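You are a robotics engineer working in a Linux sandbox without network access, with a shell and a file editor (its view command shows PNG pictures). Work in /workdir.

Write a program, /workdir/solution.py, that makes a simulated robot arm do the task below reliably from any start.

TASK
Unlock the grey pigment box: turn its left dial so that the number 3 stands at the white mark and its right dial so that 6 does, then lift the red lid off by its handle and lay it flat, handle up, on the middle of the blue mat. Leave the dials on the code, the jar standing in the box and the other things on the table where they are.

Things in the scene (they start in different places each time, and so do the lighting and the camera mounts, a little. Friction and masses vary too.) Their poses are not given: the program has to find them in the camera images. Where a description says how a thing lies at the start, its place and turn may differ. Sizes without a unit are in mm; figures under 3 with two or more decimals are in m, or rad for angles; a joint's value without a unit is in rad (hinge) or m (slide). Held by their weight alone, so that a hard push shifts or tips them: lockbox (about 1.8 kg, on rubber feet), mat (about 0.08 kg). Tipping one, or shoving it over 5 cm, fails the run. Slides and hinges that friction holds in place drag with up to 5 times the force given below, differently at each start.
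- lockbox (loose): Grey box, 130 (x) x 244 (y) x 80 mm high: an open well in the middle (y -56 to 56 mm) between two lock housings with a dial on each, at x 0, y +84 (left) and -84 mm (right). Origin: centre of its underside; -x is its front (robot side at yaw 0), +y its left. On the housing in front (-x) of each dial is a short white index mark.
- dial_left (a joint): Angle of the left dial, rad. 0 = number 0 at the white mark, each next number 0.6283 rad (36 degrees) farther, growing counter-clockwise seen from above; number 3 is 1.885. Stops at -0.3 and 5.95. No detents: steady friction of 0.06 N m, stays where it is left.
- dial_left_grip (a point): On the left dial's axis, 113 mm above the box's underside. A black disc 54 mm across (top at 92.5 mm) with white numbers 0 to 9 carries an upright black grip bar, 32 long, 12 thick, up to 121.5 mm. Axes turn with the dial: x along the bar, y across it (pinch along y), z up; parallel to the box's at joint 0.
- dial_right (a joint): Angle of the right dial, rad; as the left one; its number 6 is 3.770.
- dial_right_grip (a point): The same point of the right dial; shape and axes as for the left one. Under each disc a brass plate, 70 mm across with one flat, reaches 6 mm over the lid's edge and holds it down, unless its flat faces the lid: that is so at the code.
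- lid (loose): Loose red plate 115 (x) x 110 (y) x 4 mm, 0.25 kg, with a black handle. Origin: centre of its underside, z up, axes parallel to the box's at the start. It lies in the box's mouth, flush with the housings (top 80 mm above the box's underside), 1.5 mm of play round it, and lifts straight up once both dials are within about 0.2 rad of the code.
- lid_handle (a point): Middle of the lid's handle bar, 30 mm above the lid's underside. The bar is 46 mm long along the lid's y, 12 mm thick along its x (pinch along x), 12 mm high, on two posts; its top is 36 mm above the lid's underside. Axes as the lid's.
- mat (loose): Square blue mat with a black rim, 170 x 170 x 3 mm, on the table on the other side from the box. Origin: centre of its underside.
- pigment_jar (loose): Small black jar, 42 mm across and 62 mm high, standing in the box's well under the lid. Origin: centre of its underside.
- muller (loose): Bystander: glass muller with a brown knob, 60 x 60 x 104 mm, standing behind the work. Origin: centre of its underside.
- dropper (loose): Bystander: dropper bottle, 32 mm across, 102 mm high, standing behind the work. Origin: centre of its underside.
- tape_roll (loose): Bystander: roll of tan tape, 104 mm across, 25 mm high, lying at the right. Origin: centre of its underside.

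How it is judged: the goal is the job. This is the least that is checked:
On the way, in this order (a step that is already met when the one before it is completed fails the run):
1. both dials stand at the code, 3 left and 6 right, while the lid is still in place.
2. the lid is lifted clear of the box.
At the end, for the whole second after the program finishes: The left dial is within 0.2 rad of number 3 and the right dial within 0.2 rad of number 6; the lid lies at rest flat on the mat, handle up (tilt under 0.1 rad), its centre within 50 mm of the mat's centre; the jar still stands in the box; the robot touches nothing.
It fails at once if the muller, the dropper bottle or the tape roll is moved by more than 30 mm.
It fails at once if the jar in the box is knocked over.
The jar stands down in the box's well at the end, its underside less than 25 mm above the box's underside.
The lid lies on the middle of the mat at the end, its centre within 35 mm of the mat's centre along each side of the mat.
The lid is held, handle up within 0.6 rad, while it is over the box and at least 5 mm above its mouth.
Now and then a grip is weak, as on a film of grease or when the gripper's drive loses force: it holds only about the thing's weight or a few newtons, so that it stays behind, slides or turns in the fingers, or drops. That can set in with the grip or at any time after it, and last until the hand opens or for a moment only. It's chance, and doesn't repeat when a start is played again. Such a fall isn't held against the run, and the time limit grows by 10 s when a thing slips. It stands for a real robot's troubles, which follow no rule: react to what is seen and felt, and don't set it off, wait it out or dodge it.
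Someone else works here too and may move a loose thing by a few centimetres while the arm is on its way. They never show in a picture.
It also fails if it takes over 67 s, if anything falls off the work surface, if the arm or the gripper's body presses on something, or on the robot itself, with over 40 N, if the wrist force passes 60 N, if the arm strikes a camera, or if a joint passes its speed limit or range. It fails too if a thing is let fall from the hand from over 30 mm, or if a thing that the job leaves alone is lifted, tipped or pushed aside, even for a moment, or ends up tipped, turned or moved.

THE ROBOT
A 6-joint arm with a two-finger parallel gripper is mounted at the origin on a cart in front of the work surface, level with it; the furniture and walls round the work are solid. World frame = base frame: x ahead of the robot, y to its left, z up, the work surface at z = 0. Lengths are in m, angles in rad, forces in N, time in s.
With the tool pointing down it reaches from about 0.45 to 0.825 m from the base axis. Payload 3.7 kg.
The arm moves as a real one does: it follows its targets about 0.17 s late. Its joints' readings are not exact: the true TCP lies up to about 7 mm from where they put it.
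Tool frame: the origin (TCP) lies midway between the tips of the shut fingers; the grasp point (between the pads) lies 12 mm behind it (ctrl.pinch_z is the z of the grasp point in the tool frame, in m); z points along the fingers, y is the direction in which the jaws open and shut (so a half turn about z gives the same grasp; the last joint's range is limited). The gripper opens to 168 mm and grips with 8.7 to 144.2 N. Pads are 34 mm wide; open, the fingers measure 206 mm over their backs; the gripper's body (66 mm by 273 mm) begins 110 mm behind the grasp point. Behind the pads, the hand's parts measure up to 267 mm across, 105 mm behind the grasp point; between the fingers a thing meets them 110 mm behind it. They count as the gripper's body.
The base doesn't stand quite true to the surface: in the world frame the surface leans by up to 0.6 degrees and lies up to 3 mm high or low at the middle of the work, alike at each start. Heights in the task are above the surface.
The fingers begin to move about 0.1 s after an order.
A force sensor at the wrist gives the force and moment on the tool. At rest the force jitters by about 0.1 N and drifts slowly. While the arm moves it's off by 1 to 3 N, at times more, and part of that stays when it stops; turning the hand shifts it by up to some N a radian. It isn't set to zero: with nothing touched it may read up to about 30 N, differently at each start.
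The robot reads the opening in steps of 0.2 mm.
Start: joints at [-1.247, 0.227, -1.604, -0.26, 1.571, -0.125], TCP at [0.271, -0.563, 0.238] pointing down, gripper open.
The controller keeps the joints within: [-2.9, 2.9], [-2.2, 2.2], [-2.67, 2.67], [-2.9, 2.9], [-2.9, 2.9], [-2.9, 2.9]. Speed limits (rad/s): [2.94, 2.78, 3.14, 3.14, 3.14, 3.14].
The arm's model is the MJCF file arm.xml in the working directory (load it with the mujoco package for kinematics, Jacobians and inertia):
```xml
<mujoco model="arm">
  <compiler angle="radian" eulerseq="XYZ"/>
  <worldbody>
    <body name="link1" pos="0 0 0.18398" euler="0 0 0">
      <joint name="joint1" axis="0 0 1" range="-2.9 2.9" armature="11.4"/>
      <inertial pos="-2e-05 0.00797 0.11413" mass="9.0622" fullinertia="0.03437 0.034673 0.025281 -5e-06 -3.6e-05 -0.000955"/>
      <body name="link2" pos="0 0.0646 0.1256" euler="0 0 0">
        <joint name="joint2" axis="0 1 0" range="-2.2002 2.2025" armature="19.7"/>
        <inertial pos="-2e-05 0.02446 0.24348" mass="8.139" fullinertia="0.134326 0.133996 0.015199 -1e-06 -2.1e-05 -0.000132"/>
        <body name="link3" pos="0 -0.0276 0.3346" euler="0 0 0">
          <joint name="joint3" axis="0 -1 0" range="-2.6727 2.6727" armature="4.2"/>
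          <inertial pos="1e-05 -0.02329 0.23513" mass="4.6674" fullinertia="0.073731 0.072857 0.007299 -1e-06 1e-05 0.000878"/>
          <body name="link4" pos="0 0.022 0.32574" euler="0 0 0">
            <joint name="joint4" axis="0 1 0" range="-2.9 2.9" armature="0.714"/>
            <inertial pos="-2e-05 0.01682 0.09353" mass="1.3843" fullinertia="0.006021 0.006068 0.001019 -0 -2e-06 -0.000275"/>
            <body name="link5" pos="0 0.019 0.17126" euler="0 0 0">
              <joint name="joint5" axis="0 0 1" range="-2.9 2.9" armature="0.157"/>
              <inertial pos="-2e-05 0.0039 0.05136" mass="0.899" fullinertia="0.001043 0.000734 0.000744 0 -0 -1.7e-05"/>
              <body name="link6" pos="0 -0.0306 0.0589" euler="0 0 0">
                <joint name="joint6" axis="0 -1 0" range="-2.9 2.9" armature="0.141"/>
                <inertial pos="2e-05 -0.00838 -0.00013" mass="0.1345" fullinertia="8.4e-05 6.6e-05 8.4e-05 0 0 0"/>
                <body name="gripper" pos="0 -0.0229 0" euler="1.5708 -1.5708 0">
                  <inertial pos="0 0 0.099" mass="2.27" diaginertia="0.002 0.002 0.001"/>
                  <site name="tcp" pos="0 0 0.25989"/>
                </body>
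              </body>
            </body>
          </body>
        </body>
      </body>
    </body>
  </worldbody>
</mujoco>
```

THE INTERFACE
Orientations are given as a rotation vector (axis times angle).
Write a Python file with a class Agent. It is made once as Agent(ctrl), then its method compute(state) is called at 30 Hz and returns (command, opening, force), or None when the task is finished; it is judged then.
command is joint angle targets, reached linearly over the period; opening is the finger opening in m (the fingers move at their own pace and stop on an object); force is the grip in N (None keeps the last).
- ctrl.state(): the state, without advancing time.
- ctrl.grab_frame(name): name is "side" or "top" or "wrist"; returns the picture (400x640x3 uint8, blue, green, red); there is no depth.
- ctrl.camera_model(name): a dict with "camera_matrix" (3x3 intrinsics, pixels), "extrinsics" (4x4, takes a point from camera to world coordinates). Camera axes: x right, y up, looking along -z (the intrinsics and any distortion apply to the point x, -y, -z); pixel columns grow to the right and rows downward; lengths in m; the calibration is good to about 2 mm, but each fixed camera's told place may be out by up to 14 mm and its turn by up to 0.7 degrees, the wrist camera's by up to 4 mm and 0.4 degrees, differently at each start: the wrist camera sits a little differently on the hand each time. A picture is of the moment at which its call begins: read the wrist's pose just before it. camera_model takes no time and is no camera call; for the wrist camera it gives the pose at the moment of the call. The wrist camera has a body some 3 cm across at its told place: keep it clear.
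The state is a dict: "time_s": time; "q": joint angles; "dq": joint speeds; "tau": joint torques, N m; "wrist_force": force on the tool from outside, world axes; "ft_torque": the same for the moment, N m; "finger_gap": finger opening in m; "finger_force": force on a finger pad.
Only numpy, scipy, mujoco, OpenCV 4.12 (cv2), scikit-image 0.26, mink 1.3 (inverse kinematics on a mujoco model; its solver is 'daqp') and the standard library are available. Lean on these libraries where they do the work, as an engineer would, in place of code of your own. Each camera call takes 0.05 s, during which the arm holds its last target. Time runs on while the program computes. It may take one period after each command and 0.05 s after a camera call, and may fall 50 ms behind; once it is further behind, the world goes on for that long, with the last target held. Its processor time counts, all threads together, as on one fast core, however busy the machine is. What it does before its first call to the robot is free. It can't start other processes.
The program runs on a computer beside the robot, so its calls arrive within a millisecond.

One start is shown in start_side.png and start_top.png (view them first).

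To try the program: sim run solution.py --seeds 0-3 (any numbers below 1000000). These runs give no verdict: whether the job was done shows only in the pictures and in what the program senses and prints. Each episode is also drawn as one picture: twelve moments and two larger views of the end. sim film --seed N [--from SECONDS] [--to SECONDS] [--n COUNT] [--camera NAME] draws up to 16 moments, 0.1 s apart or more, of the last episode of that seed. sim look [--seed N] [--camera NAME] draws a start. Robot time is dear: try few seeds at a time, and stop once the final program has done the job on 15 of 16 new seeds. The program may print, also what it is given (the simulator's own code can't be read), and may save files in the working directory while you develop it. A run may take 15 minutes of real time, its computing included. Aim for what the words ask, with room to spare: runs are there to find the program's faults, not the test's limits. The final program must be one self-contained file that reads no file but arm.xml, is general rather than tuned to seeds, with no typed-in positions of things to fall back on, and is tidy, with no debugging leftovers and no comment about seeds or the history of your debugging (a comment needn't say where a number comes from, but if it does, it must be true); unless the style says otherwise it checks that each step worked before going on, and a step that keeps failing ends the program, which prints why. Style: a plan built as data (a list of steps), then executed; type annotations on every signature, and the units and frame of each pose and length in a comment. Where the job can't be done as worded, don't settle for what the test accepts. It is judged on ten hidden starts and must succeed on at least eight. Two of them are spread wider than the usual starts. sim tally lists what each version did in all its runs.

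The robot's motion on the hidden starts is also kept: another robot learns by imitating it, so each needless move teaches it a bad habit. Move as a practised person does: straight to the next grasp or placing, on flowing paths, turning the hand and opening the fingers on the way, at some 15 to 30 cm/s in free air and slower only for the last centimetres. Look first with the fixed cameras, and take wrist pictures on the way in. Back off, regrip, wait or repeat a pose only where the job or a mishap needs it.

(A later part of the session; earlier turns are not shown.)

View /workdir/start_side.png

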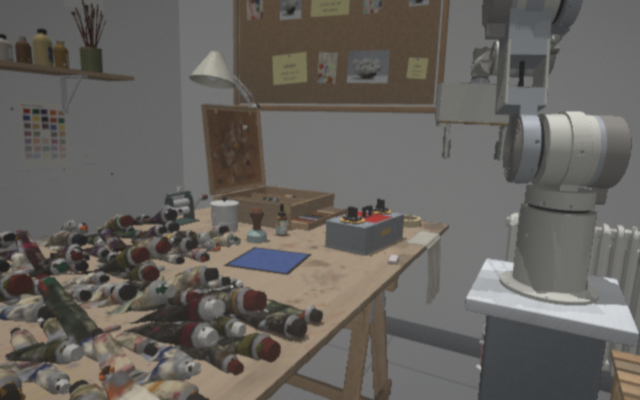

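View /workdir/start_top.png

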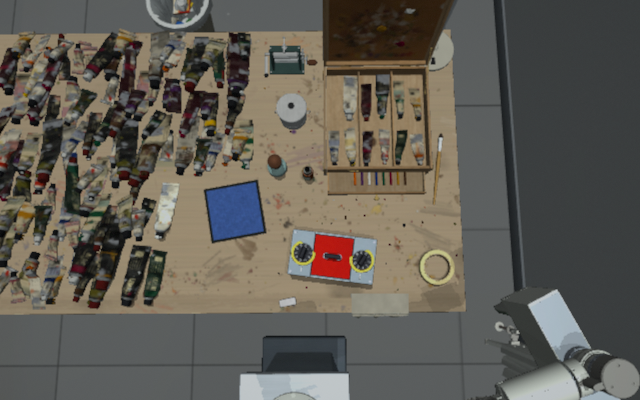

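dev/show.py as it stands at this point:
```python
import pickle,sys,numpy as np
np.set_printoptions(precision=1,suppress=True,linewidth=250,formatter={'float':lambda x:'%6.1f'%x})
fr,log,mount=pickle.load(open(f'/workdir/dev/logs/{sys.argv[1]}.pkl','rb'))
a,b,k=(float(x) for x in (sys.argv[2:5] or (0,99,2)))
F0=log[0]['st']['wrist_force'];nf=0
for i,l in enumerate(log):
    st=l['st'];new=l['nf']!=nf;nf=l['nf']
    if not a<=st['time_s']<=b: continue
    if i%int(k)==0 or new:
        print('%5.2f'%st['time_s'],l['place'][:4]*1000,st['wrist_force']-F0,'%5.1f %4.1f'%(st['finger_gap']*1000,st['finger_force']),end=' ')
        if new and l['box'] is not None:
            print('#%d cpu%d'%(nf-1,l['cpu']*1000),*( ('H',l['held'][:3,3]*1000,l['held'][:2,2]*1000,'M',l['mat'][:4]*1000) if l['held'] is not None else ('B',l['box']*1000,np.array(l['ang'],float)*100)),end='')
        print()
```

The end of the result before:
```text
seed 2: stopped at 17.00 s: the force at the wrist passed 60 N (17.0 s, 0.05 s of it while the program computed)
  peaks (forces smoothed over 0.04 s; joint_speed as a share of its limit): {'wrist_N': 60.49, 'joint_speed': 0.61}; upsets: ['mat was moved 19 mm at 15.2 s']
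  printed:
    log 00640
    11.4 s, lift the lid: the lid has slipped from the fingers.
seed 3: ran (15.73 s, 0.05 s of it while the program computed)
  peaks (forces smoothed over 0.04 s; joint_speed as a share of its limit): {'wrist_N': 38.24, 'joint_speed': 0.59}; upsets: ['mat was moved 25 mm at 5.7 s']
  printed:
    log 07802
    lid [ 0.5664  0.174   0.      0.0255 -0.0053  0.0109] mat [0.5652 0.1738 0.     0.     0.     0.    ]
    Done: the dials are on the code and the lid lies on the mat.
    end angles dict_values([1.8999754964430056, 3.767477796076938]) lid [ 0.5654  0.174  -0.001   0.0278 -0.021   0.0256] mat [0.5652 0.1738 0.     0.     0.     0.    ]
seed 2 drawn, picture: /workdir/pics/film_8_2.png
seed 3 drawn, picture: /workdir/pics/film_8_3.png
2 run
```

```bash
cd /workdir; python dev/show.py 07802 0 99 2; ls dev/logs
```

View /workdir/pics/film_8_2.png

```text
 0.00 [ 271.0 -562.6  237.6 -1122.0] [   0.0    0.0    0.0] 168.1  0.0 
 0.18 [ 271.0 -562.6  237.6 -1122.0] [   0.1   -0.2    0.0] 168.1  0.0 #1 cpu115 B [ 546.2 -127.6    0.0   43.2   -0.3   -0.2] [ 252.8  293.0]
 0.22 [ 271.0 -562.6  237.6 -1122.0] [   0.1    0.2    0.1] 168.1  0.0 
 0.28 [ 271.0 -562.6  237.6 -1122.0] [  -0.1   -0.1   -0.1] 168.1  0.0 
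 0.35 [ 271.0 -562.5  237.5 -1121.9] [  -0.3   -0.6    0.5] 162.7  0.0 
 0.42 [ 271.6 -561.4  236.6 -1119.5] [  -1.2   -0.6   -0.4] 153.6  0.0 
 0.48 [ 273.8 -558.3  235.2 -1110.9] [  -1.1   -3.0    0.3] 143.6  0.0 
 0.55 [ 278.4 -552.4  233.3 -1094.5] [  -1.2   -1.6    0.8] 133.2  0.0 
 0.62 [ 285.7 -543.3  231.2 -1069.9] [  -1.7   -1.6    1.2] 122.7  0.0 
 0.68 [ 295.1 -531.8  228.6 -1038.7] [  -0.7   -0.3    0.0] 112.3  0.0 
 0.75 [ 305.7 -518.9  225.7 -1003.6] [  -0.4   -0.4    0.3] 102.1  0.0 
 0.82 [ 316.7 -505.3  222.6 -966.8] [   0.3    1.0   -1.6]  91.7  0.0 
 0.88 [ 327.7 -491.6  219.1 -929.4] [   0.4    1.3   -0.3]  81.3  0.0 
 0.95 [ 338.7 -477.8  215.6 -891.9] [   0.1    0.0   -0.7]  70.8  0.0 
 1.02 [ 349.7 -464.0  211.9 -854.4] [  -0.1    1.1   -0.6]  60.4  0.0 
 1.08 [ 360.6 -450.2  208.3 -817.0] [   0.3   -1.2   -2.3]  50.0  0.0 
 1.15 [ 371.5 -436.4  204.6 -779.5] [  -0.7    0.2   -0.7]  44.0  0.0 
 1.22 [ 382.5 -422.6  201.0 -742.0] [  -0.7   -0.4   -1.0]  42.5  0.0 
 1.28 [ 393.4 -408.8  197.3 -704.5] [   0.4   -0.4   -0.7]  42.1  0.0 
 1.37 [ 407.3 -391.4  192.7 -657.1] [  -1.7   -1.9    2.3]  42.1  0.0 #2 cpu57 B [ 545.0 -117.3   -1.8   25.8    0.1    0.5] [ 252.8  294.7]
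 1.40 [ 413.1 -384.1  190.9 -637.1] [   1.1    0.1   -1.0]  42.1  0.0 
 1.47 [ 423.6 -370.6  187.7 -601.2] [   0.4   -0.5   -0.6]  42.1  0.0 
 1.53 [ 434.3 -357.3  184.6 -564.8] [  -0.7   -2.3   -0.1]  42.1  0.0 
 1.60 [ 445.1 -342.8  180.8 -527.4] [  -0.8   -1.9    2.0]  42.1  0.0 
 1.72 [ 463.7 -315.0  173.5 -460.8] [   0.6   -1.9    1.7]  42.1  0.0 #3 cpu56 B [ 543.7 -116.9   -1.6   27.0    7.3    0.3] [ 252.8  294.7]
 1.78 [ 474.4 -298.4  169.4 -422.0] [   0.8    1.1   -1.1]  42.1  0.0 
 1.85 [ 484.3 -283.4  165.7 -386.1] [  -0.9   -1.9    0.0]  42.1  0.0 
 1.92 [ 494.9 -268.6  162.2 -348.6] [   0.7   -1.4   -0.6]  42.1  0.0 
 1.98 [ 505.1 -253.8  157.6 -310.5] [   0.6   -0.0   -0.4]  42.1  0.0 
 2.07 [ 518.0 -236.2  152.4 -263.7] [  -2.0   -0.6    0.4]  42.1  0.0 #4 cpu59 B [ 542.3 -116.7   -2.2   26.9    5.3    3.6] [ 247.6  294.7]
 2.10 [ 523.0 -229.5  150.5 -245.5] [  -0.2    1.0    0.3]  42.1  0.0 
 2.17 [ 531.1 -218.1  146.8 -215.7] [  -0.0    1.7   -1.1]  42.1  0.0 
 2.23 [ 537.3 -209.7  144.1 -193.0] [   1.1    1.2   -0.3]  42.1  0.0 
 2.30 [ 541.7 -204.5  142.5 -178.5] [   1.8    1.1   -0.5]  42.1  0.0 
 2.37 [ 544.1 -202.4  141.1 -171.5] [   0.4    1.5   -1.1]  42.1  0.0 
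 2.45 [ 546.0 -202.6  139.2 -169.5] [  -0.1   -1.0    1.4]  42.1  0.0 #5 cpu51 B [ 542.2 -117.3   -1.8   27.4    0.9    1.7] [ 247.6  291.2]
 2.48 [ 546.3 -202.8  137.4 -169.3] [   0.2   -1.2    1.1]  42.1  0.0 
 2.55 [ 545.8 -202.6  132.1 -169.1] [  -1.0   -0.3    0.9]  42.1  0.0 
 2.62 [ 545.6 -202.4  125.5 -169.1] [  -0.3    0.1   -0.5]  42.1  0.0 
 2.68 [ 545.1 -202.2  118.0 -171.3] [   0.0   -0.2   -1.5]  42.1  0.0 
 2.75 [ 544.5 -201.8  111.0 -177.1] [   0.2   -0.1   -1.1]  42.1  0.0 
 2.82 [ 544.0 -201.6  105.6 -184.2] [  -0.1   -0.1   -1.4]  42.1  0.0 
 2.88 [ 543.9 -201.5  102.2 -191.3] [  -0.4   -0.6   -1.4]  42.1  0.0 
 2.95 [ 544.0 -201.6  100.9 -196.8] [  -0.4   -0.0   -1.5]  42.1  0.0 
 3.02 [ 544.4 -201.8  100.9 -199.8] [  -0.2   -0.5   -0.8]  36.7  0.0 
 3.08 [ 544.7 -202.0  101.2 -201.4] [  -0.3   -0.1   -0.6]  27.6  0.0 
 3.15 [ 544.8 -201.9  101.2 -202.0] [   0.1   -0.2   -0.4]  17.6  0.0 
 3.22 [ 545.0 -201.6  101.2 -201.9] [   0.7    0.4   -0.0]  11.8 44.9 
 3.28 [ 545.0 -201.6  101.2 -201.9] [   0.7   -0.2   -0.3]  11.8 44.9 
 3.35 [ 545.0 -201.6  101.2 -201.8] [   1.0   -0.2   -0.1]  11.8 44.9 
 3.42 [ 545.0 -201.6  101.2 -198.2] [   1.0   -0.2   -0.0]  11.8 45.0 
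 3.48 [ 545.0 -201.6  101.2 -181.8] [   1.5    0.0    0.4]  11.8 45.0 
 3.55 [ 545.0 -201.5  101.2 -149.7] [   0.6    0.9    0.8]  11.8 45.0 
 3.62 [ 545.0 -201.5  101.2  -98.6] [   1.2    0.2    0.1]  11.8 44.9 
 3.68 [ 545.0 -201.5  101.2  -29.7] [   1.6    0.7    1.2]  11.8 44.9 
 3.75 [ 545.0 -201.5  101.2   51.4] [   0.6    1.4    1.3]  11.8 44.9 
 3.82 [ 545.0 -201.4  101.2  139.0] [   2.1    1.9    2.0]  11.8 44.9 
 3.88 [ 545.0 -201.4  101.2  229.8] [   0.1    2.4    2.2]  11.8 44.9 
 3.95 [ 545.0 -201.4  101.2  321.6] [   0.0    2.7    2.9]  11.8 44.9 
 4.02 [ 545.0 -201.3  101.2  410.9] [   0.1    2.0    3.3]  11.8 44.9 
 4.08 [ 545.0 -201.3  101.2  490.9] [  -1.7    3.4    4.2]  11.8 45.0 
 4.15 [ 545.0 -201.3  101.2  555.6] [  -1.3    3.2    3.8]  11.8 45.0 
 4.22 [ 545.0 -201.3  101.2  601.4] [  -1.1    3.6    5.0]  11.8 45.0 
 4.28 [ 545.0 -201.3  101.2  628.9] [  -2.2    3.7    5.4]  11.8 45.0 
 4.35 [ 545.0 -201.3  101.2  643.0] [  -2.9    3.0    5.3]  11.8 45.0 
 4.47 [ 544.9 -201.3  101.1  652.7] [  -0.4    0.2    0.2]  15.2  0.0 #6 cpu59 B [ 541.8 -117.2   -2.3   26.4    2.1    6.1] [ 247.6  373.3]
 4.53 [ 544.8 -201.3  101.0  654.4] [  -0.9   -0.2   -0.1]  23.7  0.0 
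 4.60 [ 544.8 -201.3  100.9  655.2] [  -0.5   -0.5    0.1]  33.8  0.0 
 4.67 [ 544.7 -201.3  100.9  655.6] [  -0.4   -0.2    0.1]  40.0  0.0 
 4.73 [ 544.1 -201.0  100.6  655.7] [  -0.2   -0.1   -0.7]  41.5  0.0 
 4.80 [ 543.2 -200.4  101.2  655.8] [  -0.6    0.1   -2.7]  41.9  0.0 
 4.87 [ 543.0 -200.3  104.8  655.3] [  -0.5    0.5   -2.4]  41.9  0.0 
 4.93 [ 543.3 -200.0  111.2  646.1] [  -0.1   -0.8   -2.3]  42.1  0.0 
 5.05 [ 544.1 -195.2  125.8  593.9] [   0.3   -3.2   -0.7]  42.1  0.0 #7 cpu57 B [ 541.8 -117.4   -2.2   26.5   -0.7    4.4] [ 247.6  373.3]
 5.12 [ 544.6 -188.6  133.5  541.8] [   0.4   -1.6   -0.3]  42.1  0.0 
 5.18 [ 545.5 -180.6  139.7  474.9] [  -0.3   -2.7    1.6]  42.1  0.0 
 5.25 [ 545.5 -169.8  143.1  391.8] [   0.5   -3.0    1.2]  42.1  0.0 
 5.32 [ 545.1 -157.7  144.4  304.0] [   0.9   -1.7    0.7]  42.1  0.0 
 5.40 [ 544.4 -142.1  144.6  187.6] [   0.3   -0.4    0.8]  42.1  0.0 #8 cpu57 B [ 540.8 -117.7   -2.7   27.3   -0.5    7.8] [ 247.6  376.7]
 5.43 [ 544.0 -135.4  144.4  137.7] [   0.2    1.2    0.7]  42.1  0.0 
 5.50 [ 543.4 -123.5  144.1   55.2] [  -0.5   -0.7   -1.0]  42.1  0.0 
 5.57 [ 543.0 -111.8  144.0  -39.7] [   1.2   -0.5    0.1]  42.1  0.0 
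 5.63 [ 542.5  -99.6  143.8 -133.5] [   0.1   -0.3    0.1]  42.1  0.0 
 5.75 [ 541.8  -78.2  143.7 -299.4] [   0.7   -0.1    0.6]  42.1  0.0 #9 cpu69 B [ 540.3 -118.4   -2.8   26.3   -2.2    5.5] [ 247.6  376.7]
 5.82 [ 541.3  -66.0  143.6 -388.2] [   0.5    0.6   -1.1]  42.1  0.0 
 5.88 [ 541.0  -55.7  143.6 -465.0] [  -1.6    2.4   -0.2]  42.1  0.0 
 5.95 [ 540.7  -46.9  143.5 -531.6] [   0.3    1.2   -0.1]  42.1  0.0 
 6.02 [ 540.6  -40.3  143.1 -578.6] [  -0.5    1.1   -0.4]  42.1  0.0 
 6.13 [ 540.9  -35.2  140.4 -620.0] [  -0.0    0.3    1.3]  42.1  0.0 #10 cpu57 B [ 539.9 -118.9   -2.7   26.8   -1.2    2.7] [ 247.6  376.7]
 6.20 [ 540.7  -34.7  135.8 -629.9] [  -0.5   -0.7    0.7]  42.1  0.0 
 6.27 [ 540.1  -34.6  129.4 -634.8] [  -0.5    1.0    0.3]  42.1  0.0 
 6.33 [ 539.6  -34.5  121.9 -637.0] [  -0.6    0.2   -1.2]  42.1  0.0 
 6.40 [ 538.8  -34.3  114.4 -637.7] [   0.4    0.8   -1.8]  42.1  0.0 
 6.47 [ 538.2  -34.3  108.0 -638.1] [   0.1   -0.3   -1.4]  42.1  0.0 
 6.53 [ 537.7  -34.4  103.5 -638.4] [  -0.9    0.1   -1.0]  42.1  0.0 
 6.60 [ 537.6  -34.6  101.0 -638.8] [  -0.1    0.1   -0.3]  42.1  0.0 
 6.67 [ 537.7  -34.7  100.2 -639.0] [   0.1    0.2   -0.4]  40.1  0.0 
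 6.73 [ 538.1  -34.9  100.4 -639.2] [   0.2    0.2    0.0]  32.4  0.0 
 6.80 [ 538.4  -34.9  100.5 -639.2] [  -0.2   -0.4   -0.0]  22.6  0.0 
 6.87 [ 538.4  -34.9  100.5 -639.2] [   0.3   -1.3   -0.5]  12.4  2.5 
 6.93 [ 538.5  -34.8  100.5 -639.2] [   1.3    0.3   -0.0]  11.8 45.0 
 7.00 [ 538.5  -34.8  100.5 -639.2] [   1.2    0.1    0.2]  11.8 45.0 
 7.07 [ 538.5  -34.8  100.5 -639.8] [   0.7    0.1    1.5]  11.8 45.0 
 7.13 [ 538.5  -34.8  100.5 -649.7] [   0.1    0.5    3.2]  11.8 45.0 
 7.20 [ 538.5  -34.8  100.5 -673.3] [  -1.3    0.6    6.0]  11.8 45.0 
 7.27 [ 538.5  -34.8  100.5 -714.8] [  -1.9    0.3    5.9]  11.8 45.0 
 7.33 [ 538.5  -34.8  100.5 -775.2] [  -3.2   -0.7    7.1]  11.8 45.0 
 7.40 [ 538.5  -34.8  100.5 -851.0] [  -3.1    0.2    6.1]  11.8 45.0 
 7.47 [ 538.5  -34.8  100.5 -934.9] [  -3.0    0.6    7.5]  11.8 45.0 
 7.53 [ 538.5  -34.9  100.5 -1018.1] [  -2.7   -0.2    7.3]  11.8 45.0 
 7.60 [ 538.5  -34.9  100.5 -1091.7] [  -5.2    0.1    8.2]  11.8 45.0 
 7.67 [ 538.5  -34.9  100.4 -1149.1] [  -5.4   -0.1    9.4]  11.8 45.0 
 7.73 [ 538.5  -34.9  100.4 -1187.7] [  -5.1   -0.2    9.7]  11.8 45.0 
 7.80 [ 538.4  -34.9  100.4 -1209.5] [  -5.4   -0.5   10.3]  11.8 45.0 
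 7.87 [ 538.4  -34.9  100.4 -1220.2] [  -5.0   -0.1   11.0]  11.8 45.0 
 7.98 [ 538.2  -34.8  100.2 -1227.5] [  -0.0    0.1    0.5]  15.2  0.0 #11 cpu53 B [ 540.1 -118.7   -2.6   27.1    0.6    2.4] [ 188.3  376.7]
 8.05 [ 537.9  -34.8   99.9 -1228.8] [  -0.1   -0.2   -0.4]  23.9  0.0 
 8.12 [ 537.8  -34.8   99.9 -1229.4] [  -0.0   -0.5   -0.3]  33.8  0.0 
 8.18 [ 537.8  -34.8   99.8 -1229.6] [   0.2   -0.7    0.3]  40.0  0.0 
 8.25 [ 536.9  -34.6   99.4 -1229.8] [  -0.2    0.2   -1.2]  41.5  0.0 
 8.32 [ 535.9  -34.6  100.3 -1230.8] [  -0.4   -0.0   -1.7]  41.9  0.0 
 8.38 [ 535.9  -35.8  104.1 -1236.3] [  -0.7    0.6   -0.8]  41.9  0.0 
 8.45 [ 536.8  -39.6  110.5 -1251.2] [  -0.1    1.5   -1.0]  42.1  0.0 
 8.57 [ 539.1  -55.2  123.6 -1310.5] [   1.1    3.4   -0.0]  42.1  0.0 #12 cpu39 B [ 540.2 -118.5   -2.6   26.5    3.5    1.7] [ 190.0  376.7]
 8.63 [ 540.3  -69.4  129.3 -1361.6] [   0.1    0.2    1.4]  42.1  0.0 
 8.70 [ 540.8  -83.8  132.4 -1413.2] [   0.2    0.1    0.7]  42.1  0.0 
 8.77 [ 541.1  -97.5  133.8 -1462.6] [  -0.8   -0.7    0.4]  42.1  0.0 
 8.83 [ 541.0 -108.3  133.5 -1500.8] [  -0.5   -1.9    1.9]  42.1  0.0 
 8.95 [ 540.8 -117.4  128.7 -1534.3] [   0.3   -1.5    1.0]  42.1  0.0 #13 cpu60 B [ 541.0 -117.7   -2.8   26.1    4.7    1.0] [ 190.0  376.7]
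 9.02 [ 541.3 -118.4  124.1 -1539.7] [   0.7   -0.8   -0.1]  42.1  0.0 
 9.08 [ 541.2 -118.3  118.2 -1541.6] [   0.5    1.0    0.2]  42.1  0.0 
 9.15 [ 541.0 -118.3  111.2 -1542.6] [   0.6   -0.5   -0.2]  42.1  0.0 
 9.22 [ 540.6 -118.0  104.0 -1543.2] [  -0.2    0.2   -0.4]  42.1  0.0 
 9.28 [ 540.2 -117.8   97.7 -1543.5] [  -0.3   -0.1   -1.0]  42.1  0.0 
 9.35 [ 540.1 -117.6   93.1 -1543.7] [  -0.6   -0.1   -1.4]  42.1  0.0 
 9.42 [ 540.2 -117.5   90.5 -1544.0] [  -0.6   -0.0   -1.2]  42.1  0.0 
 9.48 [ 540.6 -117.6   89.8 -1544.2] [  -0.2   -0.5   -0.5]  40.1  0.0 
 9.55 [ 541.1 -117.8   90.1 -1544.3] [  -0.0   -0.4    0.3]  32.4  0.0 
 9.62 [ 541.4 -117.9   90.3 -1544.4] [  -0.0   -0.4   -0.1]  22.6  0.0 
 9.68 [ 541.4 -117.9   90.3 -1544.4] [  -0.1   -0.1   -0.4]  12.4  0.0 
 9.75 [ 541.4 -117.9   90.3 -1544.4] [  -0.1   -0.1    1.0]  11.8 30.0 
 9.82 [ 541.4 -117.9   90.3 -1544.4] [   0.0   -0.1    1.2]  11.8 30.0 
 9.88 [ 541.4 -117.9   90.3 -1544.4] [  -0.2   -0.3    1.4]  11.8 30.0 
 9.95 [ 541.2 -117.8   90.3 -1544.4] [   1.2   -0.6    1.8]  11.8 30.0 
10.02 [ 539.9 -117.4   90.6 -1544.4] [   0.2    0.2   -5.0]  11.8 30.0 
10.08 [ 539.7 -117.3   93.3 -1544.4] [   3.1    0.4   -4.9]  11.8 30.0 
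10.15 [ 539.7 -117.3   98.3 -1544.4] [  -0.3   -0.3   -4.4]  11.8 30.0 
10.22 [ 540.2 -117.5  105.0 -1544.4] [  -0.1   -0.5   -3.6]  11.8 30.0 
10.28 [ 540.7 -117.7  112.7 -1544.4] [   0.1   -1.4   -2.3]  11.8 30.0 
10.35 [ 541.1 -117.8  120.4 -1544.4] [  -0.4   -0.3   -3.2]  11.8 30.0 
10.42 [ 541.2 -117.9  127.9 -1544.4] [  -1.1   -0.8   -3.6]  11.8 30.0 
10.48 [ 541.2 -117.9  135.2 -1544.6] [  -0.9   -0.1   -3.2]  11.8 30.0 
10.55 [ 541.3 -117.6  142.3 -1545.6] [  -0.3   -0.9   -2.3]  11.8 30.0 
10.62 [ 541.5 -115.6  148.7 -1547.0] [  -0.5   -3.4   -2.8]  11.8 30.0 
10.68 [ 542.2 -110.1  153.7 -1548.4] [  -0.8   -3.2   -2.4]  11.8 30.0 
10.80 [ 544.0  -90.2  158.2 -1548.8] [  -1.5   -2.9   -2.7]  11.8 30.0 #14 cpu25 H [   0.4    0.2   18.4] [ -33.7  -10.3] M [ 565.2  173.8    0.0    0.0]
10.87 [ 545.9  -74.1  159.5 -1546.5] [  -0.2   -0.3   -2.9]  11.8 30.0 
10.93 [ 547.4  -57.7  160.0 -1545.4] [   0.1   -1.6   -1.8]  11.8 30.0 
11.00 [ 548.7  -39.9  159.9 -1545.1] [   1.7   -1.1   -3.3]  11.8 30.0 
11.07 [ 549.5  -21.5  159.7 -1544.3] [   0.0    0.6   -4.1]  11.8 30.0 
11.13 [ 550.7   -3.3  160.0 -1543.7] [   0.2    0.0   -4.0]  11.8 30.0 
11.25 [ 553.5   28.5  160.8 -1543.9] [  -0.9   -0.6   -2.8]  11.8 30.0 #15 cpu34 H [   0.4    0.1   18.7] [ -41.3  -14.8] M [ 565.2  173.8    0.0    0.0]
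11.32 [ 555.0   47.1  161.1 -1542.6] [  -1.1    1.4   -3.1]  11.8 30.0 
11.38 [ 556.2   64.1  161.0 -1542.8] [   0.1   -0.4   -2.2]  11.8 30.0 
11.45 [ 557.7   81.8  161.2 -1543.6] [  -1.4   -0.4   -2.5]  11.8 30.0 
11.52 [ 559.2   99.9  161.2 -1543.5] [  -0.0    0.4   -2.8]  11.8 30.0 
11.58 [ 560.7  117.9  161.2 -1543.1] [  -0.4    0.7   -1.7]  11.8 30.0 
11.70 [ 562.9  146.8  159.0 -1541.5] [  -0.5    1.1   -0.8]  11.8 30.0 #16 cpu23 H [   0.3    0.0   18.7] [ -36.4  -19.6] M [ 565.2  173.8    0.0    0.0]
11.77 [ 563.7  159.8  154.7 -1539.9] [  -0.5    2.3   -1.9]  11.8 30.0 
11.83 [ 564.7  168.1  148.2 -1539.4] [  -0.2    1.9   -1.8]  11.8 30.0 
11.90 [ 566.0  172.7  139.2 -1540.2] [   1.3    1.6   -0.1]  11.8 30.0 
11.97 [ 566.2  174.5  127.1 -1541.3] [   0.3    1.2   -2.8]  11.8 30.0 
12.03 [ 566.0  174.8  113.8 -1542.5] [   0.5   -0.1   -3.3]  11.8 30.0 
12.15 [ 566.1  174.9   90.2 -1543.6] [  -0.3   -0.6   -1.5]  11.8 30.0 #17 cpu39 H [   0.4    0.1   17.5] [ -20.5  -26.8] M [ 565.2  173.8    0.0    0.0]
12.22 [ 565.8  174.8   76.3 -1543.8] [  -1.0   -0.9   -2.9]  11.8 30.0 
12.28 [ 565.4  174.7   63.5 -1543.9] [  -1.0    0.2   -1.8]  11.8 30.0 
12.35 [ 565.5  174.8   51.6 -1544.0] [   0.4    0.2   -3.1]  11.8 30.0 
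12.42 [ 564.8  174.6   40.8 -1544.0] [   0.6    0.3   -4.7]  11.8 30.0 
12.48 [ 564.0  174.5   32.4 -1544.0] [   0.1   -0.2   -5.0]  11.8 30.0 
12.55 [ 563.8  174.5   27.6 -1544.0] [  -0.4   -0.4   -4.5]  11.8 30.0 
12.62 [ 564.4  174.6   26.0 -1544.0] [   0.2   -0.2   -4.0]  11.8 30.0 
12.68 [ 565.4  174.7   26.2 -1544.0] [   0.1   -0.1   -2.8]  11.8 30.0 
12.75 [ 566.2  174.9   26.4 -1544.0] [   0.1   -0.7   -2.2]  11.8 30.0 
12.82 [ 566.5  174.9   25.6 -1544.0] [  -0.2   -0.1   -2.2]  11.8 30.0 
12.88 [ 566.2  174.9   24.0 -1544.1] [   0.2    0.1   -2.8]  11.8 30.0 
12.95 [ 565.8  174.7   22.0 -1544.2] [   0.7    0.1   -3.0]  11.8 30.0 
13.02 [ 565.5  174.5   20.1 -1544.4] [   0.2    0.0   -2.8]  11.8 30.0 
13.08 [ 565.3  174.4   18.4 -1544.6] [  -0.2   -0.2   -2.9]  11.8 30.0 
13.15 [ 565.3  174.3   16.9 -1544.7] [   0.3   -0.3   -2.9]  11.8 30.0 
13.22 [ 566.1  174.5   16.4 -1544.7] [ -17.2   -2.6   31.3]  12.0 30.0 
13.28 [ 566.7  174.6   16.4 -1544.7] [ -18.5   -3.0   37.0]  12.0 30.0 
13.35 [ 566.0  174.4   15.8 -1544.8] [  -0.4   -0.9   -0.7]  17.2  0.0 
13.42 [ 565.6  174.4   15.7 -1544.8] [  -0.1   -0.3   -0.5]  26.2  0.0 
13.48 [ 565.5  174.3   15.9 -1544.8] [   0.3   -0.2   -0.3]  36.3  0.0 
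13.55 [ 565.2  174.3   16.3 -1544.8] [   0.0   -0.1   -1.1]  40.5  0.0 
13.62 [ 564.4  174.2   17.6 -1544.8] [   0.1   -0.6   -2.2]  41.7  0.0 
13.68 [ 563.4  174.0   21.0 -1544.8] [  -0.3   -0.5   -2.4]  41.9  0.0 
13.75 [ 563.2  174.0   28.0 -1544.8] [  -1.1   -1.3   -1.0]  42.1  0.0 
13.82 [ 563.7  174.0   38.3 -1544.8] [   0.4   -1.5   -1.7]  42.1  0.0 
13.88 [ 564.4  174.2   50.9 -1544.8] [  -0.7   -1.4   -0.7]  42.1  0.0 
13.95 [ 565.3  174.3   64.4 -1544.8] [  -0.5   -0.1    0.1]  42.1  0.0 
14.02 [ 566.2  174.5   76.9 -1544.8] [  -1.1    0.4    1.7]  42.1  0.0 
14.08 [ 566.9  174.6   87.0 -1544.8] [  -1.5    0.3    1.8]  42.1  0.0 
14.15 [ 567.2  174.6   93.7 -1544.8] [  -1.0   -0.3    2.0]  42.1  0.0 
14.22 [ 566.9  174.6   96.7 -1544.8] [   0.1   -0.0    1.3]  42.1  0.0 
14.28 [ 566.1  174.4   96.6 -1544.8] [   0.5   -0.1   -0.5]  42.1  0.0 
14.35 [ 565.2  174.3   95.9 -1544.8] [   0.2   -0.4   -0.8]  42.1  0.0 
14.43 [ 564.9  174.3   95.4 -1544.8] [   0.4   -0.2   -0.5]  42.1  0.0 #18 cpu18 B [ 541.0 -117.7   -2.8   26.1    4.7    1.0] [ 190.0  376.7]
07802.pkl
```

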